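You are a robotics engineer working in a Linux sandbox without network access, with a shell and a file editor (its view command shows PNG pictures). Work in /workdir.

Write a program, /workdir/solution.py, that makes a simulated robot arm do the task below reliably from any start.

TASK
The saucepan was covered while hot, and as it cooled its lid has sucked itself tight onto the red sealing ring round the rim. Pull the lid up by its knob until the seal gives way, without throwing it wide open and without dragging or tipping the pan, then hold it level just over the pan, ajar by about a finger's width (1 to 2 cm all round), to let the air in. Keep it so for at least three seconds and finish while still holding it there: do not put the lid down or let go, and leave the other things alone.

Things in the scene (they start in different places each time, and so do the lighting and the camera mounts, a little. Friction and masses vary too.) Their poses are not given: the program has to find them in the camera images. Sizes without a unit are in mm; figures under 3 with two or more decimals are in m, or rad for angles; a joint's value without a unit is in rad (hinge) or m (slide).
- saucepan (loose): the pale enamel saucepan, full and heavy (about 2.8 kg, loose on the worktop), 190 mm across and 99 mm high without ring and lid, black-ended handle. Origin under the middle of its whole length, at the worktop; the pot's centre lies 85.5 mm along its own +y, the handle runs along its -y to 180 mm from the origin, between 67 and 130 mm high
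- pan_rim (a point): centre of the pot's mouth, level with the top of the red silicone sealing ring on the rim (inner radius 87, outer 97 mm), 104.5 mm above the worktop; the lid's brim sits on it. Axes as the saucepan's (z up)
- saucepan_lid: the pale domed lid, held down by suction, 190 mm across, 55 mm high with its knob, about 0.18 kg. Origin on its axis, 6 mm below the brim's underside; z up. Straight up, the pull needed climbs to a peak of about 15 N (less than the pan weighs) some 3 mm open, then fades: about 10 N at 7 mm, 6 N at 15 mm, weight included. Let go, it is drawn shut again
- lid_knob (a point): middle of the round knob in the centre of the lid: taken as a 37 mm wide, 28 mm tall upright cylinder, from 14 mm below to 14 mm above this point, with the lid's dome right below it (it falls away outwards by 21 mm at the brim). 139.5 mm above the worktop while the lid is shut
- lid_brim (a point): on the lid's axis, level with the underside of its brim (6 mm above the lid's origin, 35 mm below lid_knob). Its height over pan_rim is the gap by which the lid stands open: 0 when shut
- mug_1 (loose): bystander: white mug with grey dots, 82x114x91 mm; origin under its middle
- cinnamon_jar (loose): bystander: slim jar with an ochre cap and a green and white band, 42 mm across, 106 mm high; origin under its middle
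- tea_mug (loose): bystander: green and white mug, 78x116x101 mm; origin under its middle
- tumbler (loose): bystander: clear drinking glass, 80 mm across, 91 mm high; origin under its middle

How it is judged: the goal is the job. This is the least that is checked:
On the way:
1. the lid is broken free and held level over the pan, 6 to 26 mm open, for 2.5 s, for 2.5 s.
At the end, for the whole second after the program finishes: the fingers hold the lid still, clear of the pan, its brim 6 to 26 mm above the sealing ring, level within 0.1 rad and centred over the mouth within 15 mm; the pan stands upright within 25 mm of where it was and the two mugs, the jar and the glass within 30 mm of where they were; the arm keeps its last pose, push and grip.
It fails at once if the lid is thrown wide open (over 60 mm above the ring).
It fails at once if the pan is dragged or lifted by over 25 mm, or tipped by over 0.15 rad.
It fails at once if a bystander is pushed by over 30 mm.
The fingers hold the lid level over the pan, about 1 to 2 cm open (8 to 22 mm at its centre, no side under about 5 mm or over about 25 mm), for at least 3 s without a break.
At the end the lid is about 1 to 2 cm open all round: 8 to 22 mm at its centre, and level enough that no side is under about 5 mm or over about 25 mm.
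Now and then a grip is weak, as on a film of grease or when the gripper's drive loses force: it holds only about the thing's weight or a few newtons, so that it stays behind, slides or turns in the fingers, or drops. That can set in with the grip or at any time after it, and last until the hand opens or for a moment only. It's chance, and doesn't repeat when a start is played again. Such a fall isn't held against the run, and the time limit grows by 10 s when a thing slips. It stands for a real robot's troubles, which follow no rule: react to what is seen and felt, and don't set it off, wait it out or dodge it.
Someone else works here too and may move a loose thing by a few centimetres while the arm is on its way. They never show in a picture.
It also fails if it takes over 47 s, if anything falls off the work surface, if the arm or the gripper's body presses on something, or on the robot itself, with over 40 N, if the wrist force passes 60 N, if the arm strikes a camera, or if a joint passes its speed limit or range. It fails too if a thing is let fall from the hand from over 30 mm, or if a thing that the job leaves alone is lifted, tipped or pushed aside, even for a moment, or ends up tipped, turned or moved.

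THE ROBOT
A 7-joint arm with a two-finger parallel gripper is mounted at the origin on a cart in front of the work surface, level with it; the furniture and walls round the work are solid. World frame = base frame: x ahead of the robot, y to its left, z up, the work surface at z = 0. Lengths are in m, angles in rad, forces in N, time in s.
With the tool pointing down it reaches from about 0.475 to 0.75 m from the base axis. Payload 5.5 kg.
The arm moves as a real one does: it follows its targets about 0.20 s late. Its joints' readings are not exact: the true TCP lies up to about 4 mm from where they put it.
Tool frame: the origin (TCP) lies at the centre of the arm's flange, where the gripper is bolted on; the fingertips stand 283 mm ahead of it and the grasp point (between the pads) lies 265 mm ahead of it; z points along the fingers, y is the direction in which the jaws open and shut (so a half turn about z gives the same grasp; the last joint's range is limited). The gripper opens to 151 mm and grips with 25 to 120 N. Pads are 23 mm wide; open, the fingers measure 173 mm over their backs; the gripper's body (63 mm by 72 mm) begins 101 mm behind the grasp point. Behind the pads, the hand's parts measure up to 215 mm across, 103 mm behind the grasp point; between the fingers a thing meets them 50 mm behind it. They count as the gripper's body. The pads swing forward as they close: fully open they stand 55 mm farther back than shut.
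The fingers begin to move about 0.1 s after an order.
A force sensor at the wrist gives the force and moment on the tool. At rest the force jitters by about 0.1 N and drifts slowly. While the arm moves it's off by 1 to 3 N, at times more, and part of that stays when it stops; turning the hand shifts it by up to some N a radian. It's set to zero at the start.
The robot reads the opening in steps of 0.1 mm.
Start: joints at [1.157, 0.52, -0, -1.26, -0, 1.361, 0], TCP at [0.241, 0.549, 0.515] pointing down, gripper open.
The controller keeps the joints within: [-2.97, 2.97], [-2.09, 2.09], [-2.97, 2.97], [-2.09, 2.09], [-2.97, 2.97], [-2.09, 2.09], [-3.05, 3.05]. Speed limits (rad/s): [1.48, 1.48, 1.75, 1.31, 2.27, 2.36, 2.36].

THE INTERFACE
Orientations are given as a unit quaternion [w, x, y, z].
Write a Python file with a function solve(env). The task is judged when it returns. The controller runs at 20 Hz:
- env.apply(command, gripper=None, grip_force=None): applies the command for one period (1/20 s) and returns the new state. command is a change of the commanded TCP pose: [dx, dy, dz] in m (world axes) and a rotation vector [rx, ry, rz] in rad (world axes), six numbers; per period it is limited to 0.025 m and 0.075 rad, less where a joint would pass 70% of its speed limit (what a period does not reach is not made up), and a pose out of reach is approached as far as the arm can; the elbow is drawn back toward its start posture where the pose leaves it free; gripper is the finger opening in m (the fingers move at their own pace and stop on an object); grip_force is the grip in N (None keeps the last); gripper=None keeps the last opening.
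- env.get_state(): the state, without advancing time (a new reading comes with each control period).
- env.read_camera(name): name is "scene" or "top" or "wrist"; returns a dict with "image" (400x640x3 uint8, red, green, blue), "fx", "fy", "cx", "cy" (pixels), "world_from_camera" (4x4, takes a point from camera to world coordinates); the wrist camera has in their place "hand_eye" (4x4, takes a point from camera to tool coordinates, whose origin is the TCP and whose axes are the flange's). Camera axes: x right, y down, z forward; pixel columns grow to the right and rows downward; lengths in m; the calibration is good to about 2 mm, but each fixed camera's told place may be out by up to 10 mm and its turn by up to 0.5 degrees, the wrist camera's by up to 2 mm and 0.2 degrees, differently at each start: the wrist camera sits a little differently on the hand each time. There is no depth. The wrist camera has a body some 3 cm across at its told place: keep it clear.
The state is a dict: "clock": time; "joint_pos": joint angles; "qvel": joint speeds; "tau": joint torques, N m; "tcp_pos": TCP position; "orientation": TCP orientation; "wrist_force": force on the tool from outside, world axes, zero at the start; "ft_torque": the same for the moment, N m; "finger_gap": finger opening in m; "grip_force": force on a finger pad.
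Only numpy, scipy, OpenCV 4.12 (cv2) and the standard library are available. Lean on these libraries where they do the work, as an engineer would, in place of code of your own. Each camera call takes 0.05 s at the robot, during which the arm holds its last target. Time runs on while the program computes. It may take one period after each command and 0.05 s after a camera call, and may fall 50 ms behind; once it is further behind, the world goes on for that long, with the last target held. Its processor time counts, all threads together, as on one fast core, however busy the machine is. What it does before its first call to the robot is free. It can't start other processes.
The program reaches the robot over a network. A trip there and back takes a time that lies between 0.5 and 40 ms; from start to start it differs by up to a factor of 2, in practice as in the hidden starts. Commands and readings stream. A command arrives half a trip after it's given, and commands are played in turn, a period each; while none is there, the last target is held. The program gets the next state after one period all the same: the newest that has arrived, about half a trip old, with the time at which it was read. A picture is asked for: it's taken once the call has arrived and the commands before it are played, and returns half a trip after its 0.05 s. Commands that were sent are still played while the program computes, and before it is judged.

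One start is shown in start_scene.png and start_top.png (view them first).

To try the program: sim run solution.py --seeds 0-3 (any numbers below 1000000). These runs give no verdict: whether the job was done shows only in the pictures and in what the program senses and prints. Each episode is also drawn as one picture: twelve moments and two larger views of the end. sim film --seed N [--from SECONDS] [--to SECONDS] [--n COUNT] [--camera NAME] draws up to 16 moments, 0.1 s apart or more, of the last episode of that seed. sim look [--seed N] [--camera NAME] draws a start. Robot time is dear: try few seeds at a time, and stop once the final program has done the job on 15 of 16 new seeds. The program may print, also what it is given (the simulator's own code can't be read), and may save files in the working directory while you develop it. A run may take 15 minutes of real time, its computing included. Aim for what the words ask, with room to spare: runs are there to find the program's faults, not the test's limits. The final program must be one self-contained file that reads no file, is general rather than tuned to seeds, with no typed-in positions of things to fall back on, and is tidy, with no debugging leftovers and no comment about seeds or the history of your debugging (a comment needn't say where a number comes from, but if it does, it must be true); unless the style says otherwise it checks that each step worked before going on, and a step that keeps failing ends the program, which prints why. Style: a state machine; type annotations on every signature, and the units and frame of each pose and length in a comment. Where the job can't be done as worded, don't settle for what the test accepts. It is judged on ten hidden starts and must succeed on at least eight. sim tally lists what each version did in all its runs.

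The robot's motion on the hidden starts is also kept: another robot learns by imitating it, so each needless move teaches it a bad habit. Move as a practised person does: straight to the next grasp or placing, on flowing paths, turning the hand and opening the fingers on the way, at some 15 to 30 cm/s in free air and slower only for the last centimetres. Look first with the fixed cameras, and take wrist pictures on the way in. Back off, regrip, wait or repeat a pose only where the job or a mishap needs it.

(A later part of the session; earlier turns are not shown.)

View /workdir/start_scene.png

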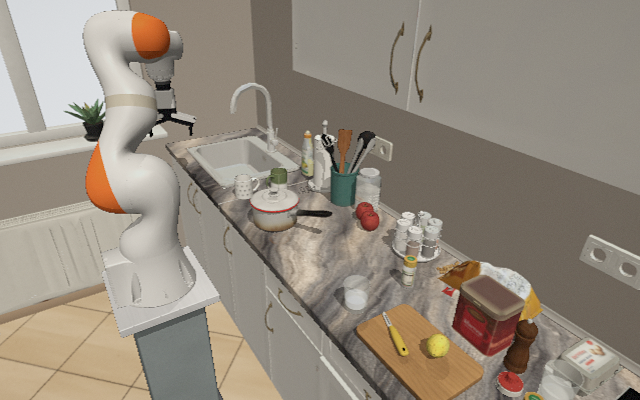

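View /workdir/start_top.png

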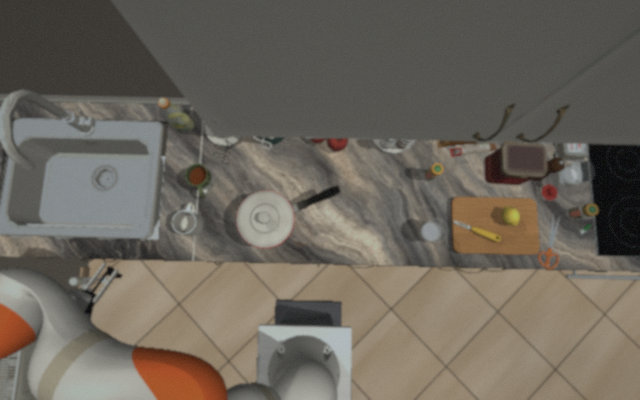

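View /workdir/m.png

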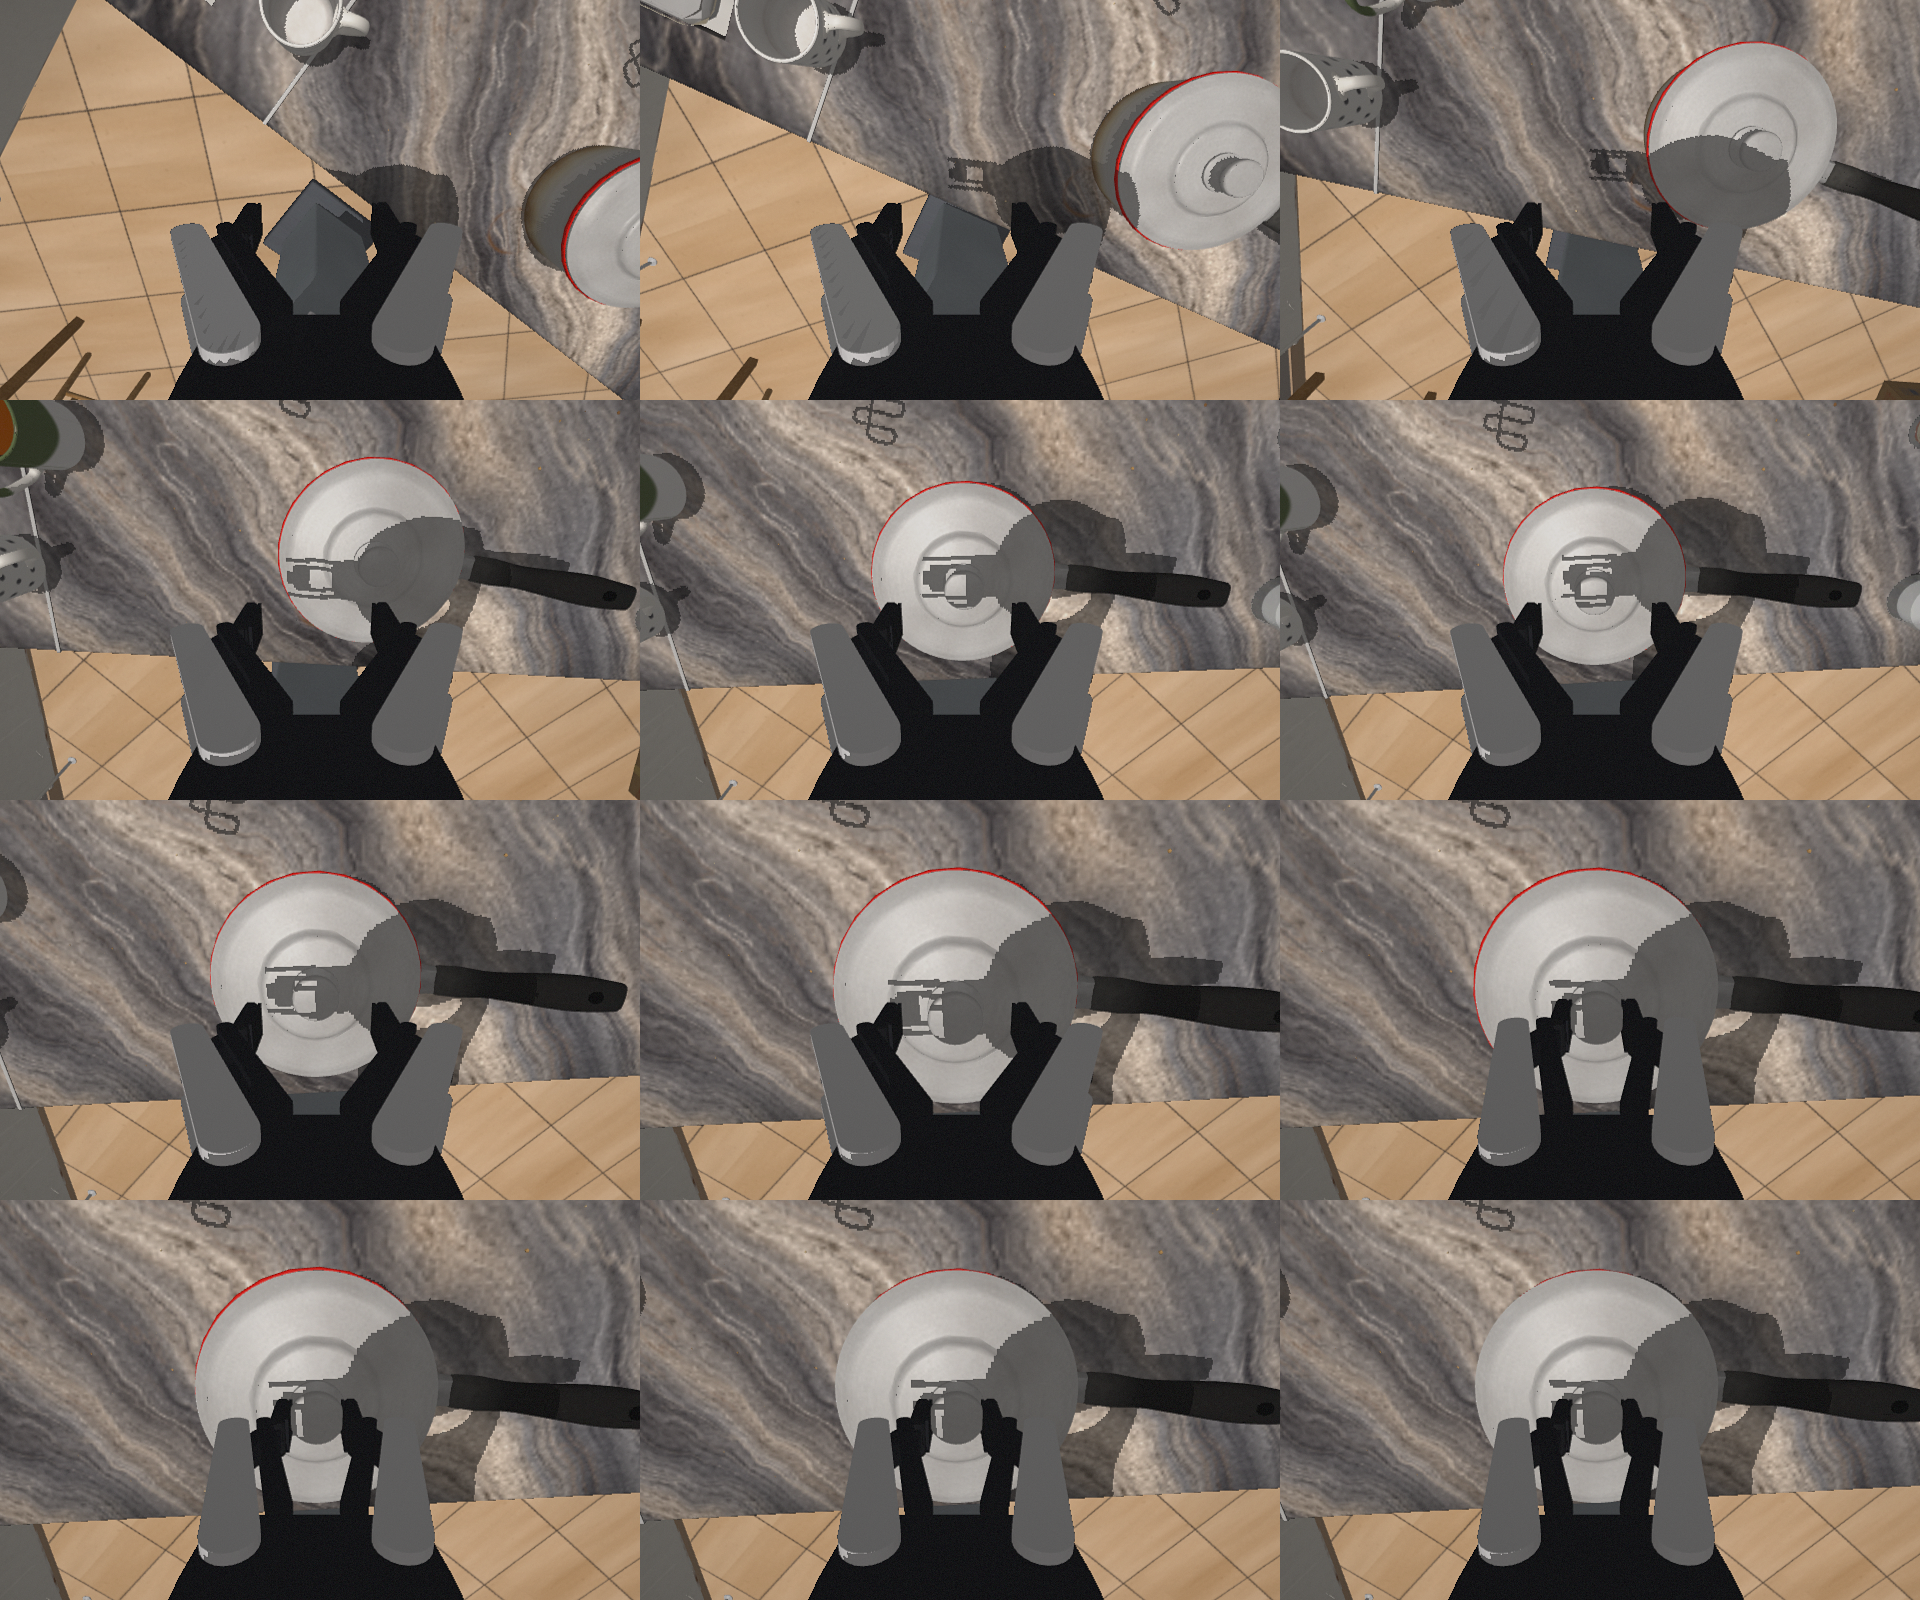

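```bash
cd /workdir; cat > v3.py <<'E'
import pickle,glob,cv2,numpy as np
S,P=pickle.load(open(sorted(glob.glob('d/p2*'))[-1],'rb'))
W=[];
for n,t,a,c,b in P:
    if n=='scene':
        T=np.linalg.inv(c['world_from_camera']);p=T@[.542,-.026,.11,1];u=int(p[0]/p[2]*c['fx']+c['cx']);v=int(p[1]/p[2]*c['fy']+c['cy'])
        W.append(cv2.resize(c['image'][v-30:v+30,u-40:u+40,::-1],None,fx=8,fy=8,interpolation=cv2.INTER_NEAREST))
cv2.imwrite('m.png',np.vstack([np.hstack(W[i:i+3]) for i in (0,3,6)]))
W=[cv2.resize(c['image'][50:330,170:470,::-1],None,fx=3,fy=3,interpolation=cv2.INTER_NEAREST) for n,t,a,c,b in P if n=='wrist' and t in('h455','h412','grip','end')]
cv2.imwrite('m2.png',np.vstack([np.hstack(W[i:i+2]) for i in (0,2)]))
E
python3 v3.py
```

View /workdir/m.png

View /workdir/m2.png

View /workdir/pics/film_5_0.png

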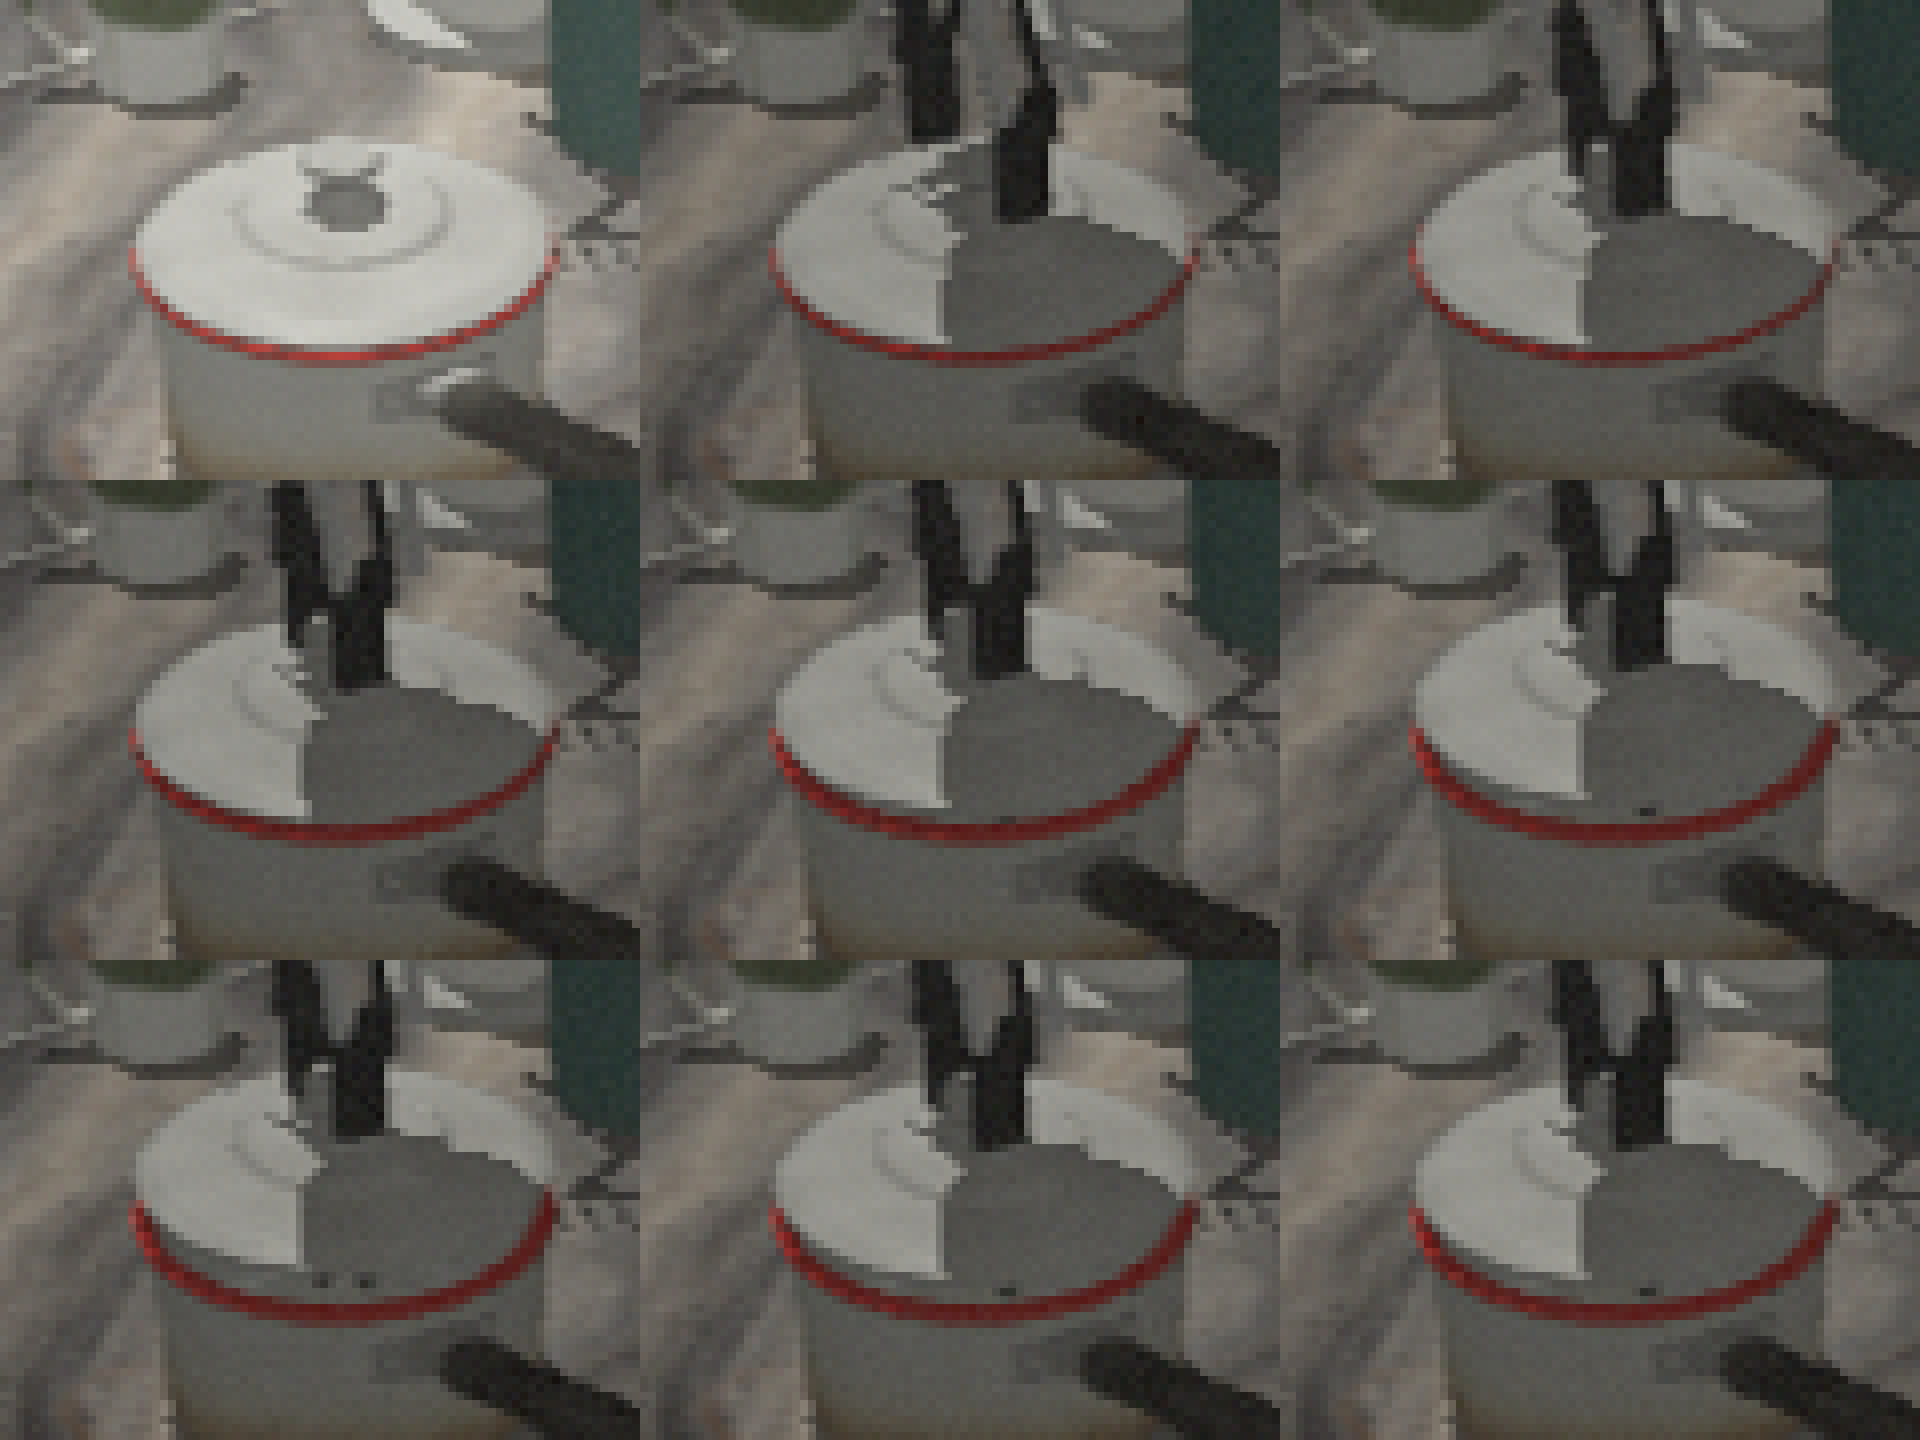

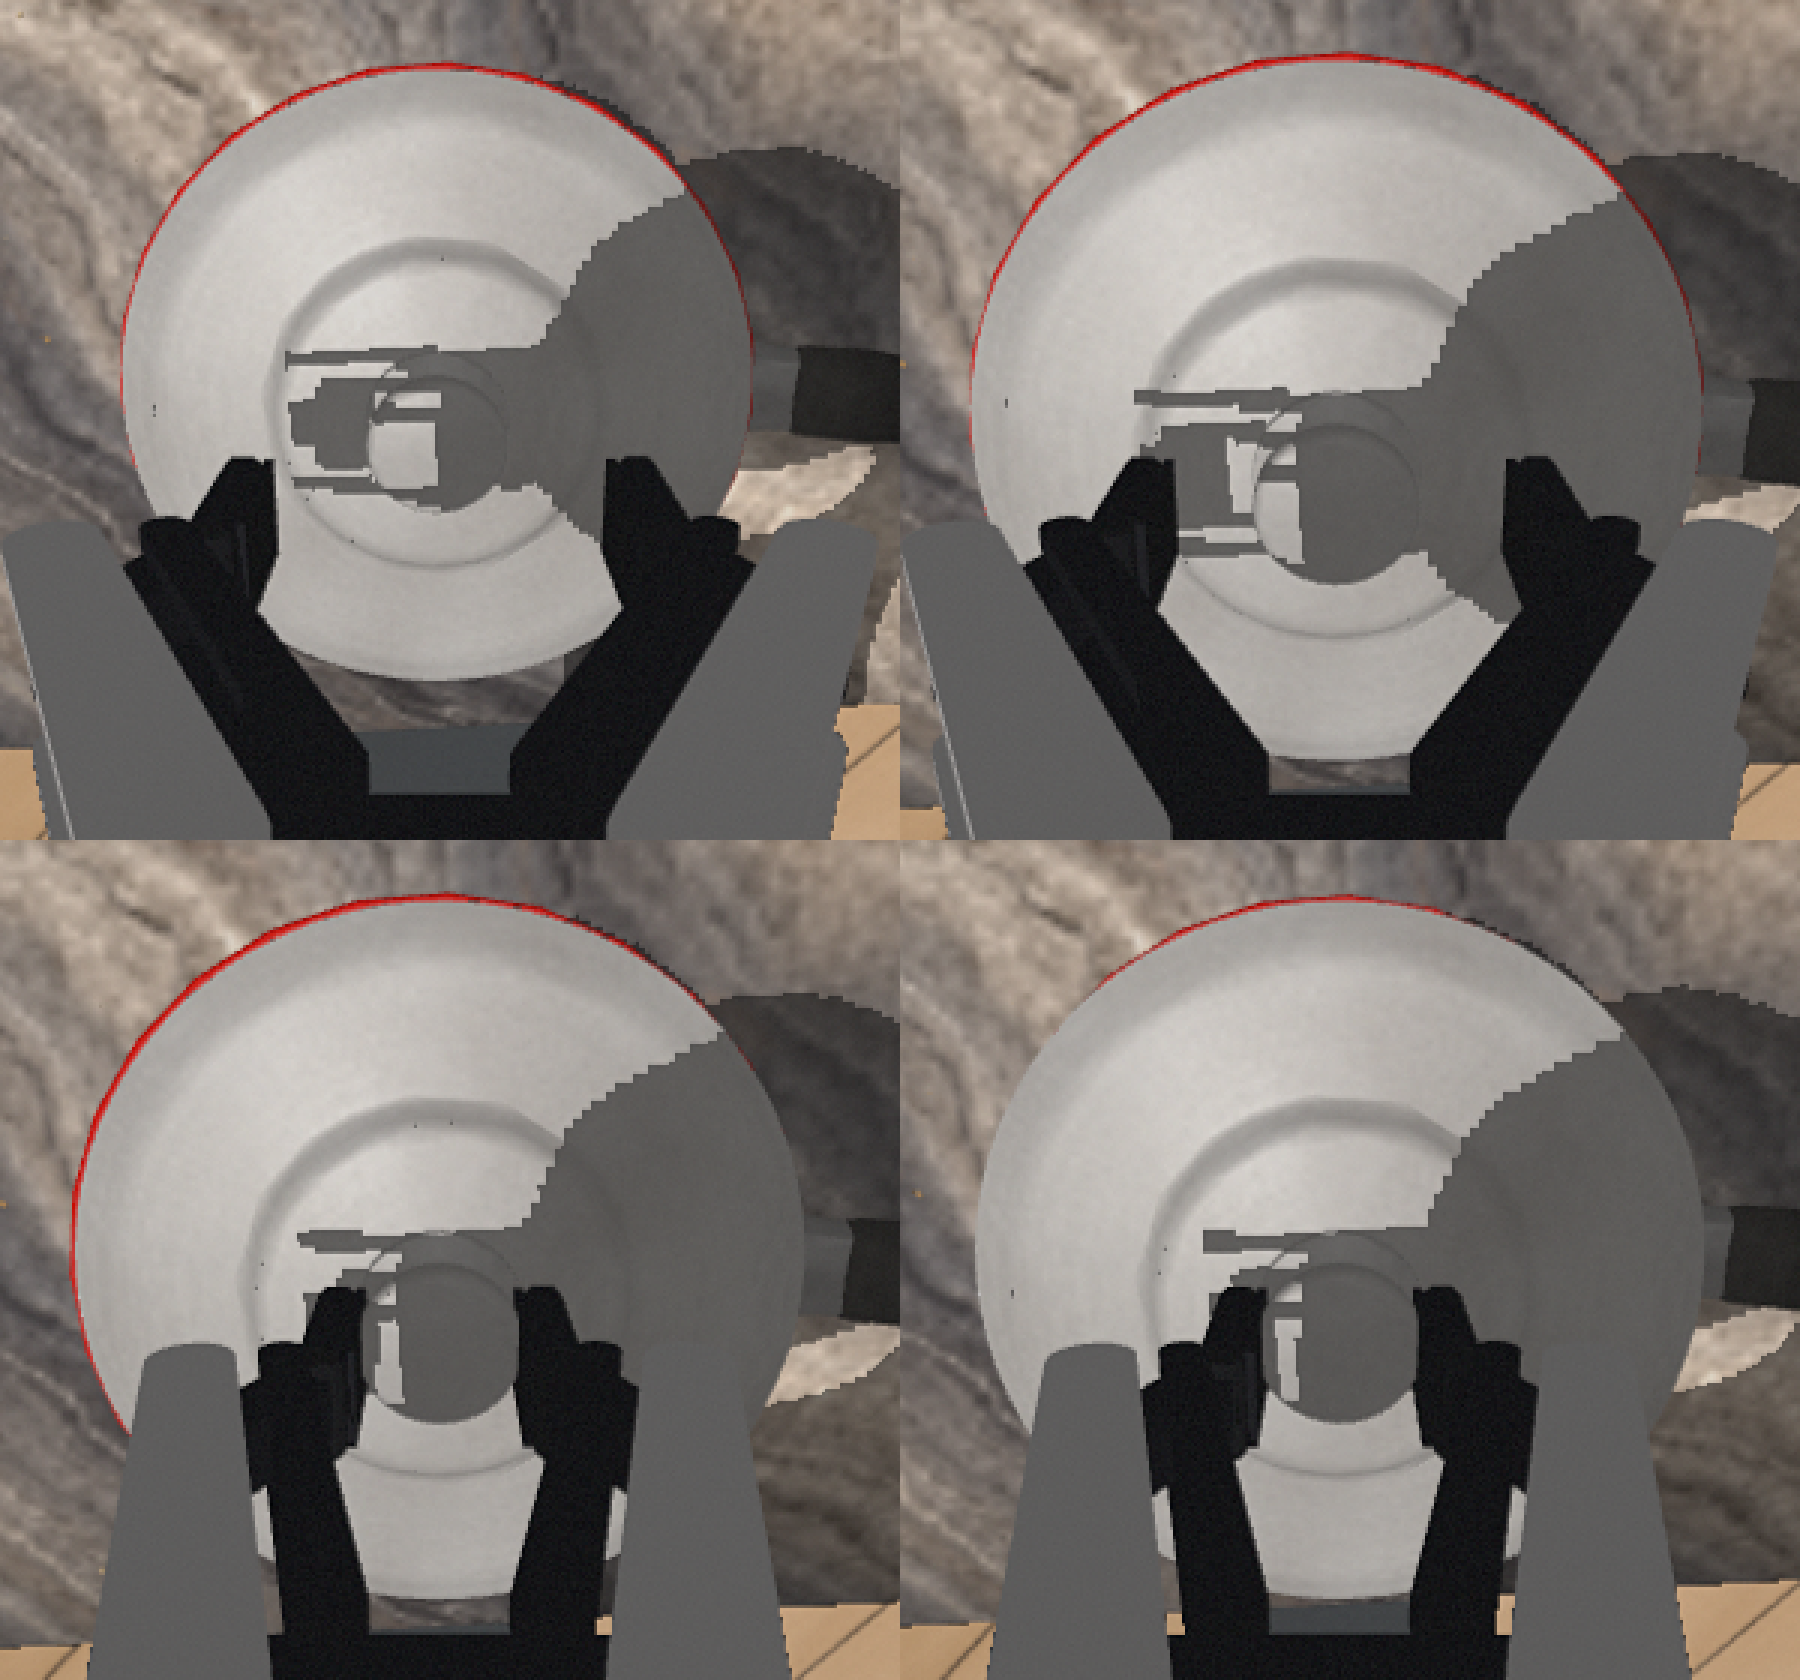

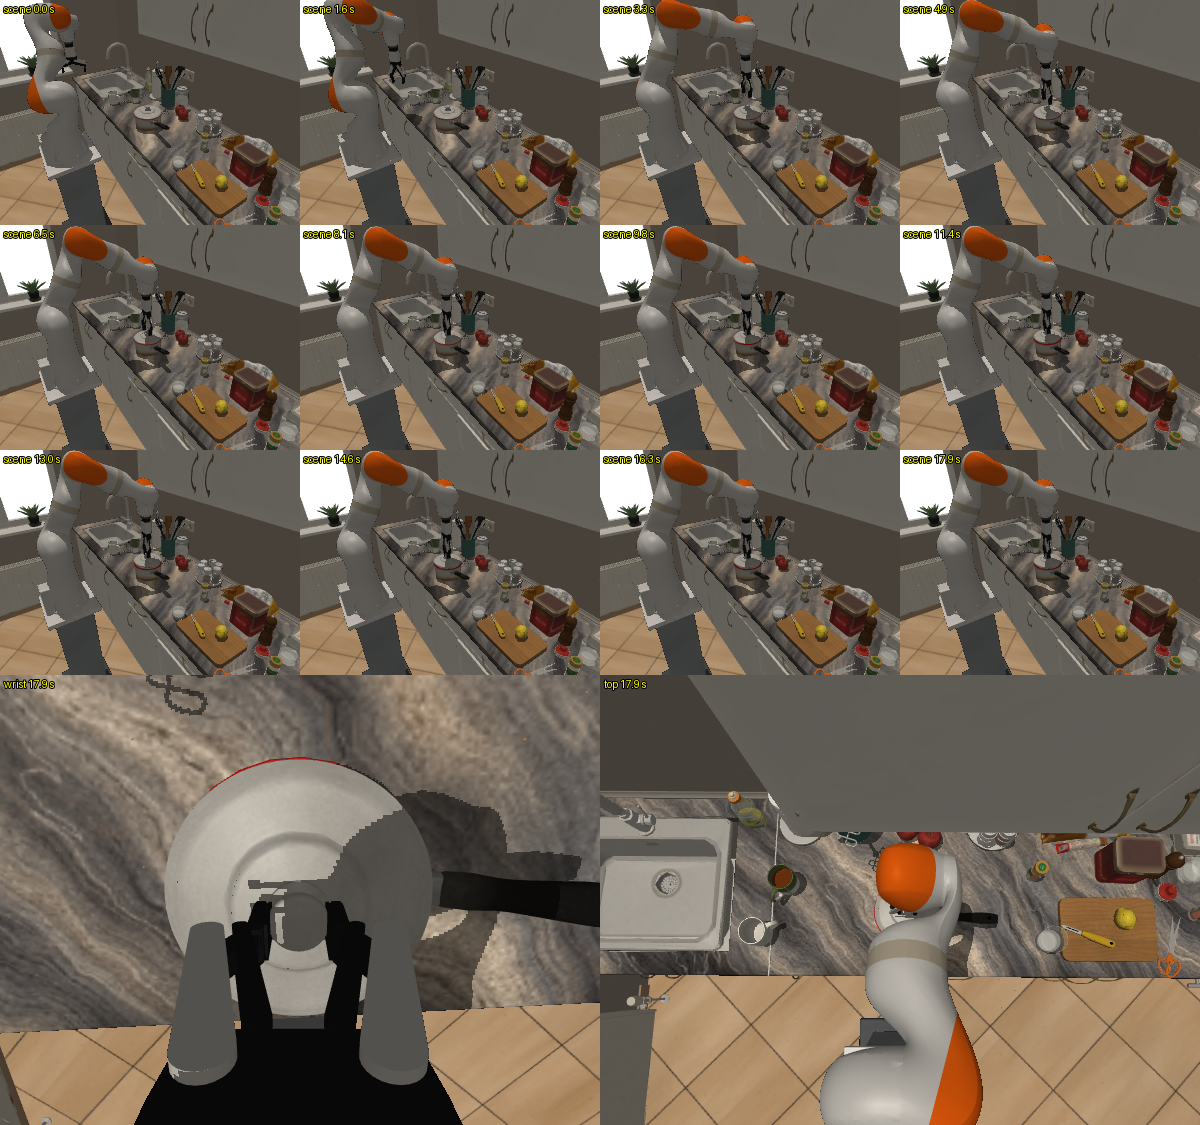

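```bash
cd /workdir; cat > t2.py <<'E'
import pickle,glob,cv2,numpy as np,time
from scipy.spatial.transform import Rotation as Rot
from scipy.optimize import least_squares
np.set_printoptions(precision=2,suppress=True,linewidth=200)
S,P=pickle.load(open(sorted(glob.glob('d/p2*'))[-1],'rb'))
def pose(s):
    T=np.eye(4);T[:3,:3]=Rot.from_quat(s['orientation'],scalar_first=True).as_matrix();T[:3,3]=s['tcp_pos'];return T
def fit(c,W,c0,yaw,tilt,RL=.095):
    K=np.array([[c['fx'],0,c['cx']],[0,c['fy'],c['cy']],[0,0,1]]);Pm=K@np.linalg.inv(W)[:3]
    az=yaw+np.radians(np.r_[np.arange(-104,105,1.5),np.arange(168,193,1.)])
    p=np.r_[c0,0,0];img=c['image'].astype(np.float32)
    for band in (.012,.005):
        off=np.arange(-band,band,.0005);r=RL+off
        dx=np.cos(az)[:,None]*r;dy=np.sin(az)[:,None]*r
        X=np.stack([p[0]+dx,p[1]+dy,p[2]+p[3]*dx+p[4]*dy,np.ones_like(dx)],-1)@Pm.T
        uv=(X[...,:2]/X[...,2:]).astype(np.float32)
        pr=cv2.remap(img,uv,None,cv2.INTER_LINEAR,borderMode=cv2.BORDER_REPLICATE)
        pr=cv2.GaussianBlur(pr,(3,3),0)
        g=np.linalg.norm(np.gradient(pr,axis=1),axis=2)
        pk=(g[:,1:-1]>np.maximum(g[:,:-2],g[:,2:]))&(g[:,1:-1]>np.maximum(5,.25*g.max(1,keepdims=True)))
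        i=np.flatnonzero(pk.any(1));j=pk[i].argmax(1)+1
        a,b,cc=g[i,j-1],g[i,j],g[i,j+1];f=.5*(a-cc)/(a-2*b+cc)
        px=uv[i,j]+f[:,None]*(uv[i,j+1]-uv[i,j-1])/2
        rays=np.c_[px,np.ones(len(px))]@np.linalg.inv(K).T@W[:3,:3].T;o=W[:3,3]
        def res(q):
            q=np.r_[q,0,0][:5];n=np.array([-q[3],-q[4],1])
            h=o+rays*((q[:3]-o)@n/(rays@n))[:,None]
            return np.linalg.norm(h-q[:3],axis=1)-RL
        q=p[:5 if tilt else 3]
        q=least_squares(res,q,loss='cauchy',f_scale=band/10,x_scale=[1,1,1,10,10][:len(q)]).x
        p=np.r_[q,0,0][:5]
    e=res(q);return p,(abs(e)<.001).mean()*len(e)/len(az),np.median(abs(e)),px,e
V=[]
for n,t,a,c,b in P[6:]:
    if n!='wrist':continue
    for nm,s in (('a',a),('b',b)):
        if nm=='a' and t not in('travel','down'):continue
        T=pose(s);t0=time.time();yaw=np.arctan2(T[1,0],T[0,0])
        p,inl,md,px,e=fit(c,T@c['hand_eye'],[.542,-.026,.106+max(0,(T[2,3]-.412)*(t in('lift','end')))],yaw,False);dt=time.time()-t0
        p2,*_=fit(c,T@c['hand_eye'],p[:3],yaw,True)
        print(t,nm,round(s['clock'],3),s['tcp_pos']*1e3,p[:3]*1e3,round(inl,2),round(md*1e3,2),round(dt,3),p2*1e3)
    im=cv2.resize(c['image'][...,::-1],None,fx=2,fy=2)
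    for q,ee in zip(px,e): cv2.circle(im,tuple(int(v) for v in (q+.5)*2),1,(0,255,0) if abs(ee)<.001 else (255,0,0),-1)
    V.append(im[60:660,340:980])
V=[V[i] for i in(2,5,10,11,14,-1)]
cv2.imwrite('m.png',np.vstack([np.hstack(V[i:i+3]) for i in(0,3)]))
E
python3 t2.py
```

View /workdir/m.png

```text
travel a 2.108 [424.42 214.03 506.35] [545.29 -23.68 104.39] 0.67 0.42 0.021 [545.98 -24.48 103.34 -18.02  -3.48]
travel b 2.167 [433.71 197.04 505.9 ] [545.83 -44.17 103.69] 0.7 0.14 0.012 [546.54 -45.44 103.   -16.54  -1.88]
travel a 2.517 [478.92 112.93 503.73] [543.78 -23.62 104.75] 0.87 0.09 0.005 [544.04 -23.91 103.86  -7.61  -8.3 ]
travel b 2.575 [486.93  98.15 503.36] [547.51 -40.32 104.47] 0.84 0.12 0.012 [547.78 -40.64 103.49  -7.71  -8.02]
travel a 2.925 [522.75  31.02 501.64] [543.1  -24.08 104.94] 0.89 0.11 0.008 [543.34 -24.17 104.57 -13.16  -2.21]
travel b 2.983 [528.31  20.65 501.37] [547.49 -34.9  104.66] 0.89 0.11 0.008 [547.71 -35.   104.3  -12.88  -1.93]
travel a 3.333 [548.72 -17.94 500.28] [543.22 -24.7  105.58] 0.98 0.15 0.007 [543.51 -24.95 104.55 -21.05  13.94]
travel b 3.392 [550.69 -21.69 500.17] [545.13 -28.43 105.46] 0.99 0.15 0.007 [545.42 -28.68 104.44 -20.91  14.14]
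h50 b 4.05 [554.   -28.   499.99] [543.54 -25.37 105.81] 0.99 0.17 0.006 [543.82 -25.49 104.62 -21.4   11.47]
h455 b 5.317 [542.   -26.01 455.01] [543.6  -25.47 105.8 ] 0.99 0.15 0.006 [543.95 -25.74 104.72 -20.02  16.34]
down a 5.517 [542.01 -26.01 454.29] [543.6  -25.48 105.89] 0.99 0.14 0.007 [543.9  -25.74 105.03 -16.25  14.22]
down b 5.575 [542.02 -26.01 453.07] [543.63 -25.49 104.67] 0.99 0.13 0.007 [543.93 -25.74 103.81 -16.2   14.23]
down a 5.775 [542.04 -26.01 446.34] [543.63 -25.49 106.22] 0.99 0.15 0.007 [543.97 -25.83 105.23 -18.82  17.62]
down b 5.842 [542.05 -26.01 442.49] [543.64 -25.49 102.37] 0.99 0.15 0.008 [543.98 -25.84 101.38 -18.83  17.65]
down a 6.042 [542.05 -26.01 431.75] [543.64 -25.51 106.38] 0.98 0.16 0.007 [543.96 -25.86 105.6  -16.12  15.59]
down b 6.1 [542.05 -26.   428.04] [543.63 -25.51 102.67] 0.98 0.16 0.006 [543.96 -25.85 101.89 -16.15  15.6 ]
down a 6.3 [542.02 -26.01 418.23] [543.69 -25.57 106.23] 0.98 0.15 0.005 [543.98 -25.91 105.52 -14.03  13.74]
down b 6.367 [542.01 -26.   415.75] [543.66 -25.57 103.75] 0.98 0.15 0.007 [543.94 -25.9  103.04 -14.09  13.77]
h412 b 7.025 [542. -26. 412.] [543.7  -25.6  105.83] 0.98 0.16 0.007 [543.98 -25.91 105.15 -13.78  13.41]
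grip b 8.642 [542.02 -26.01 412.52] [543.77 -26.47 105.96] 0.99 0.09 0.006 [543.97 -26.61 105.53  -9.39   5.58]
lift b 9.808 [541.81 -25.99 416.43] [543.1  -26.47 109.77] 0.98 0.12 0.007 [543.35 -26.71 109.25 -11.33   9.25]
lift b 10.925 [541.9  -25.99 421.7 ] [543.32 -26.49 114.98] 0.98 0.1 0.007 [543.45 -26.86 114.67  -6.1   13.67]
lift b 12.042 [541.93 -26.   426.79] [543.36 -26.46 120.06] 0.98 0.1 0.005 [543.44 -26.81 119.88  -3.18  12.98]
lift b 13.158 [541.95 -26.   431.82] [543.37 -26.46 125.06] 0.99 0.1 0.007 [543.44 -26.85 124.93  -2.39  14.5 ]
lift b 14.275 [541.93 -26.   426.8 ] [543.36 -26.47 120.07] 0.98 0.09 0.005 [543.44 -26.84 119.88  -3.53  13.86]
end b 16.392 [541.93 -26.   426.8 ] [543.36 -26.47 120.07] 0.98 0.09 0.005 [543.44 -26.84 119.86  -3.66  13.84]
```

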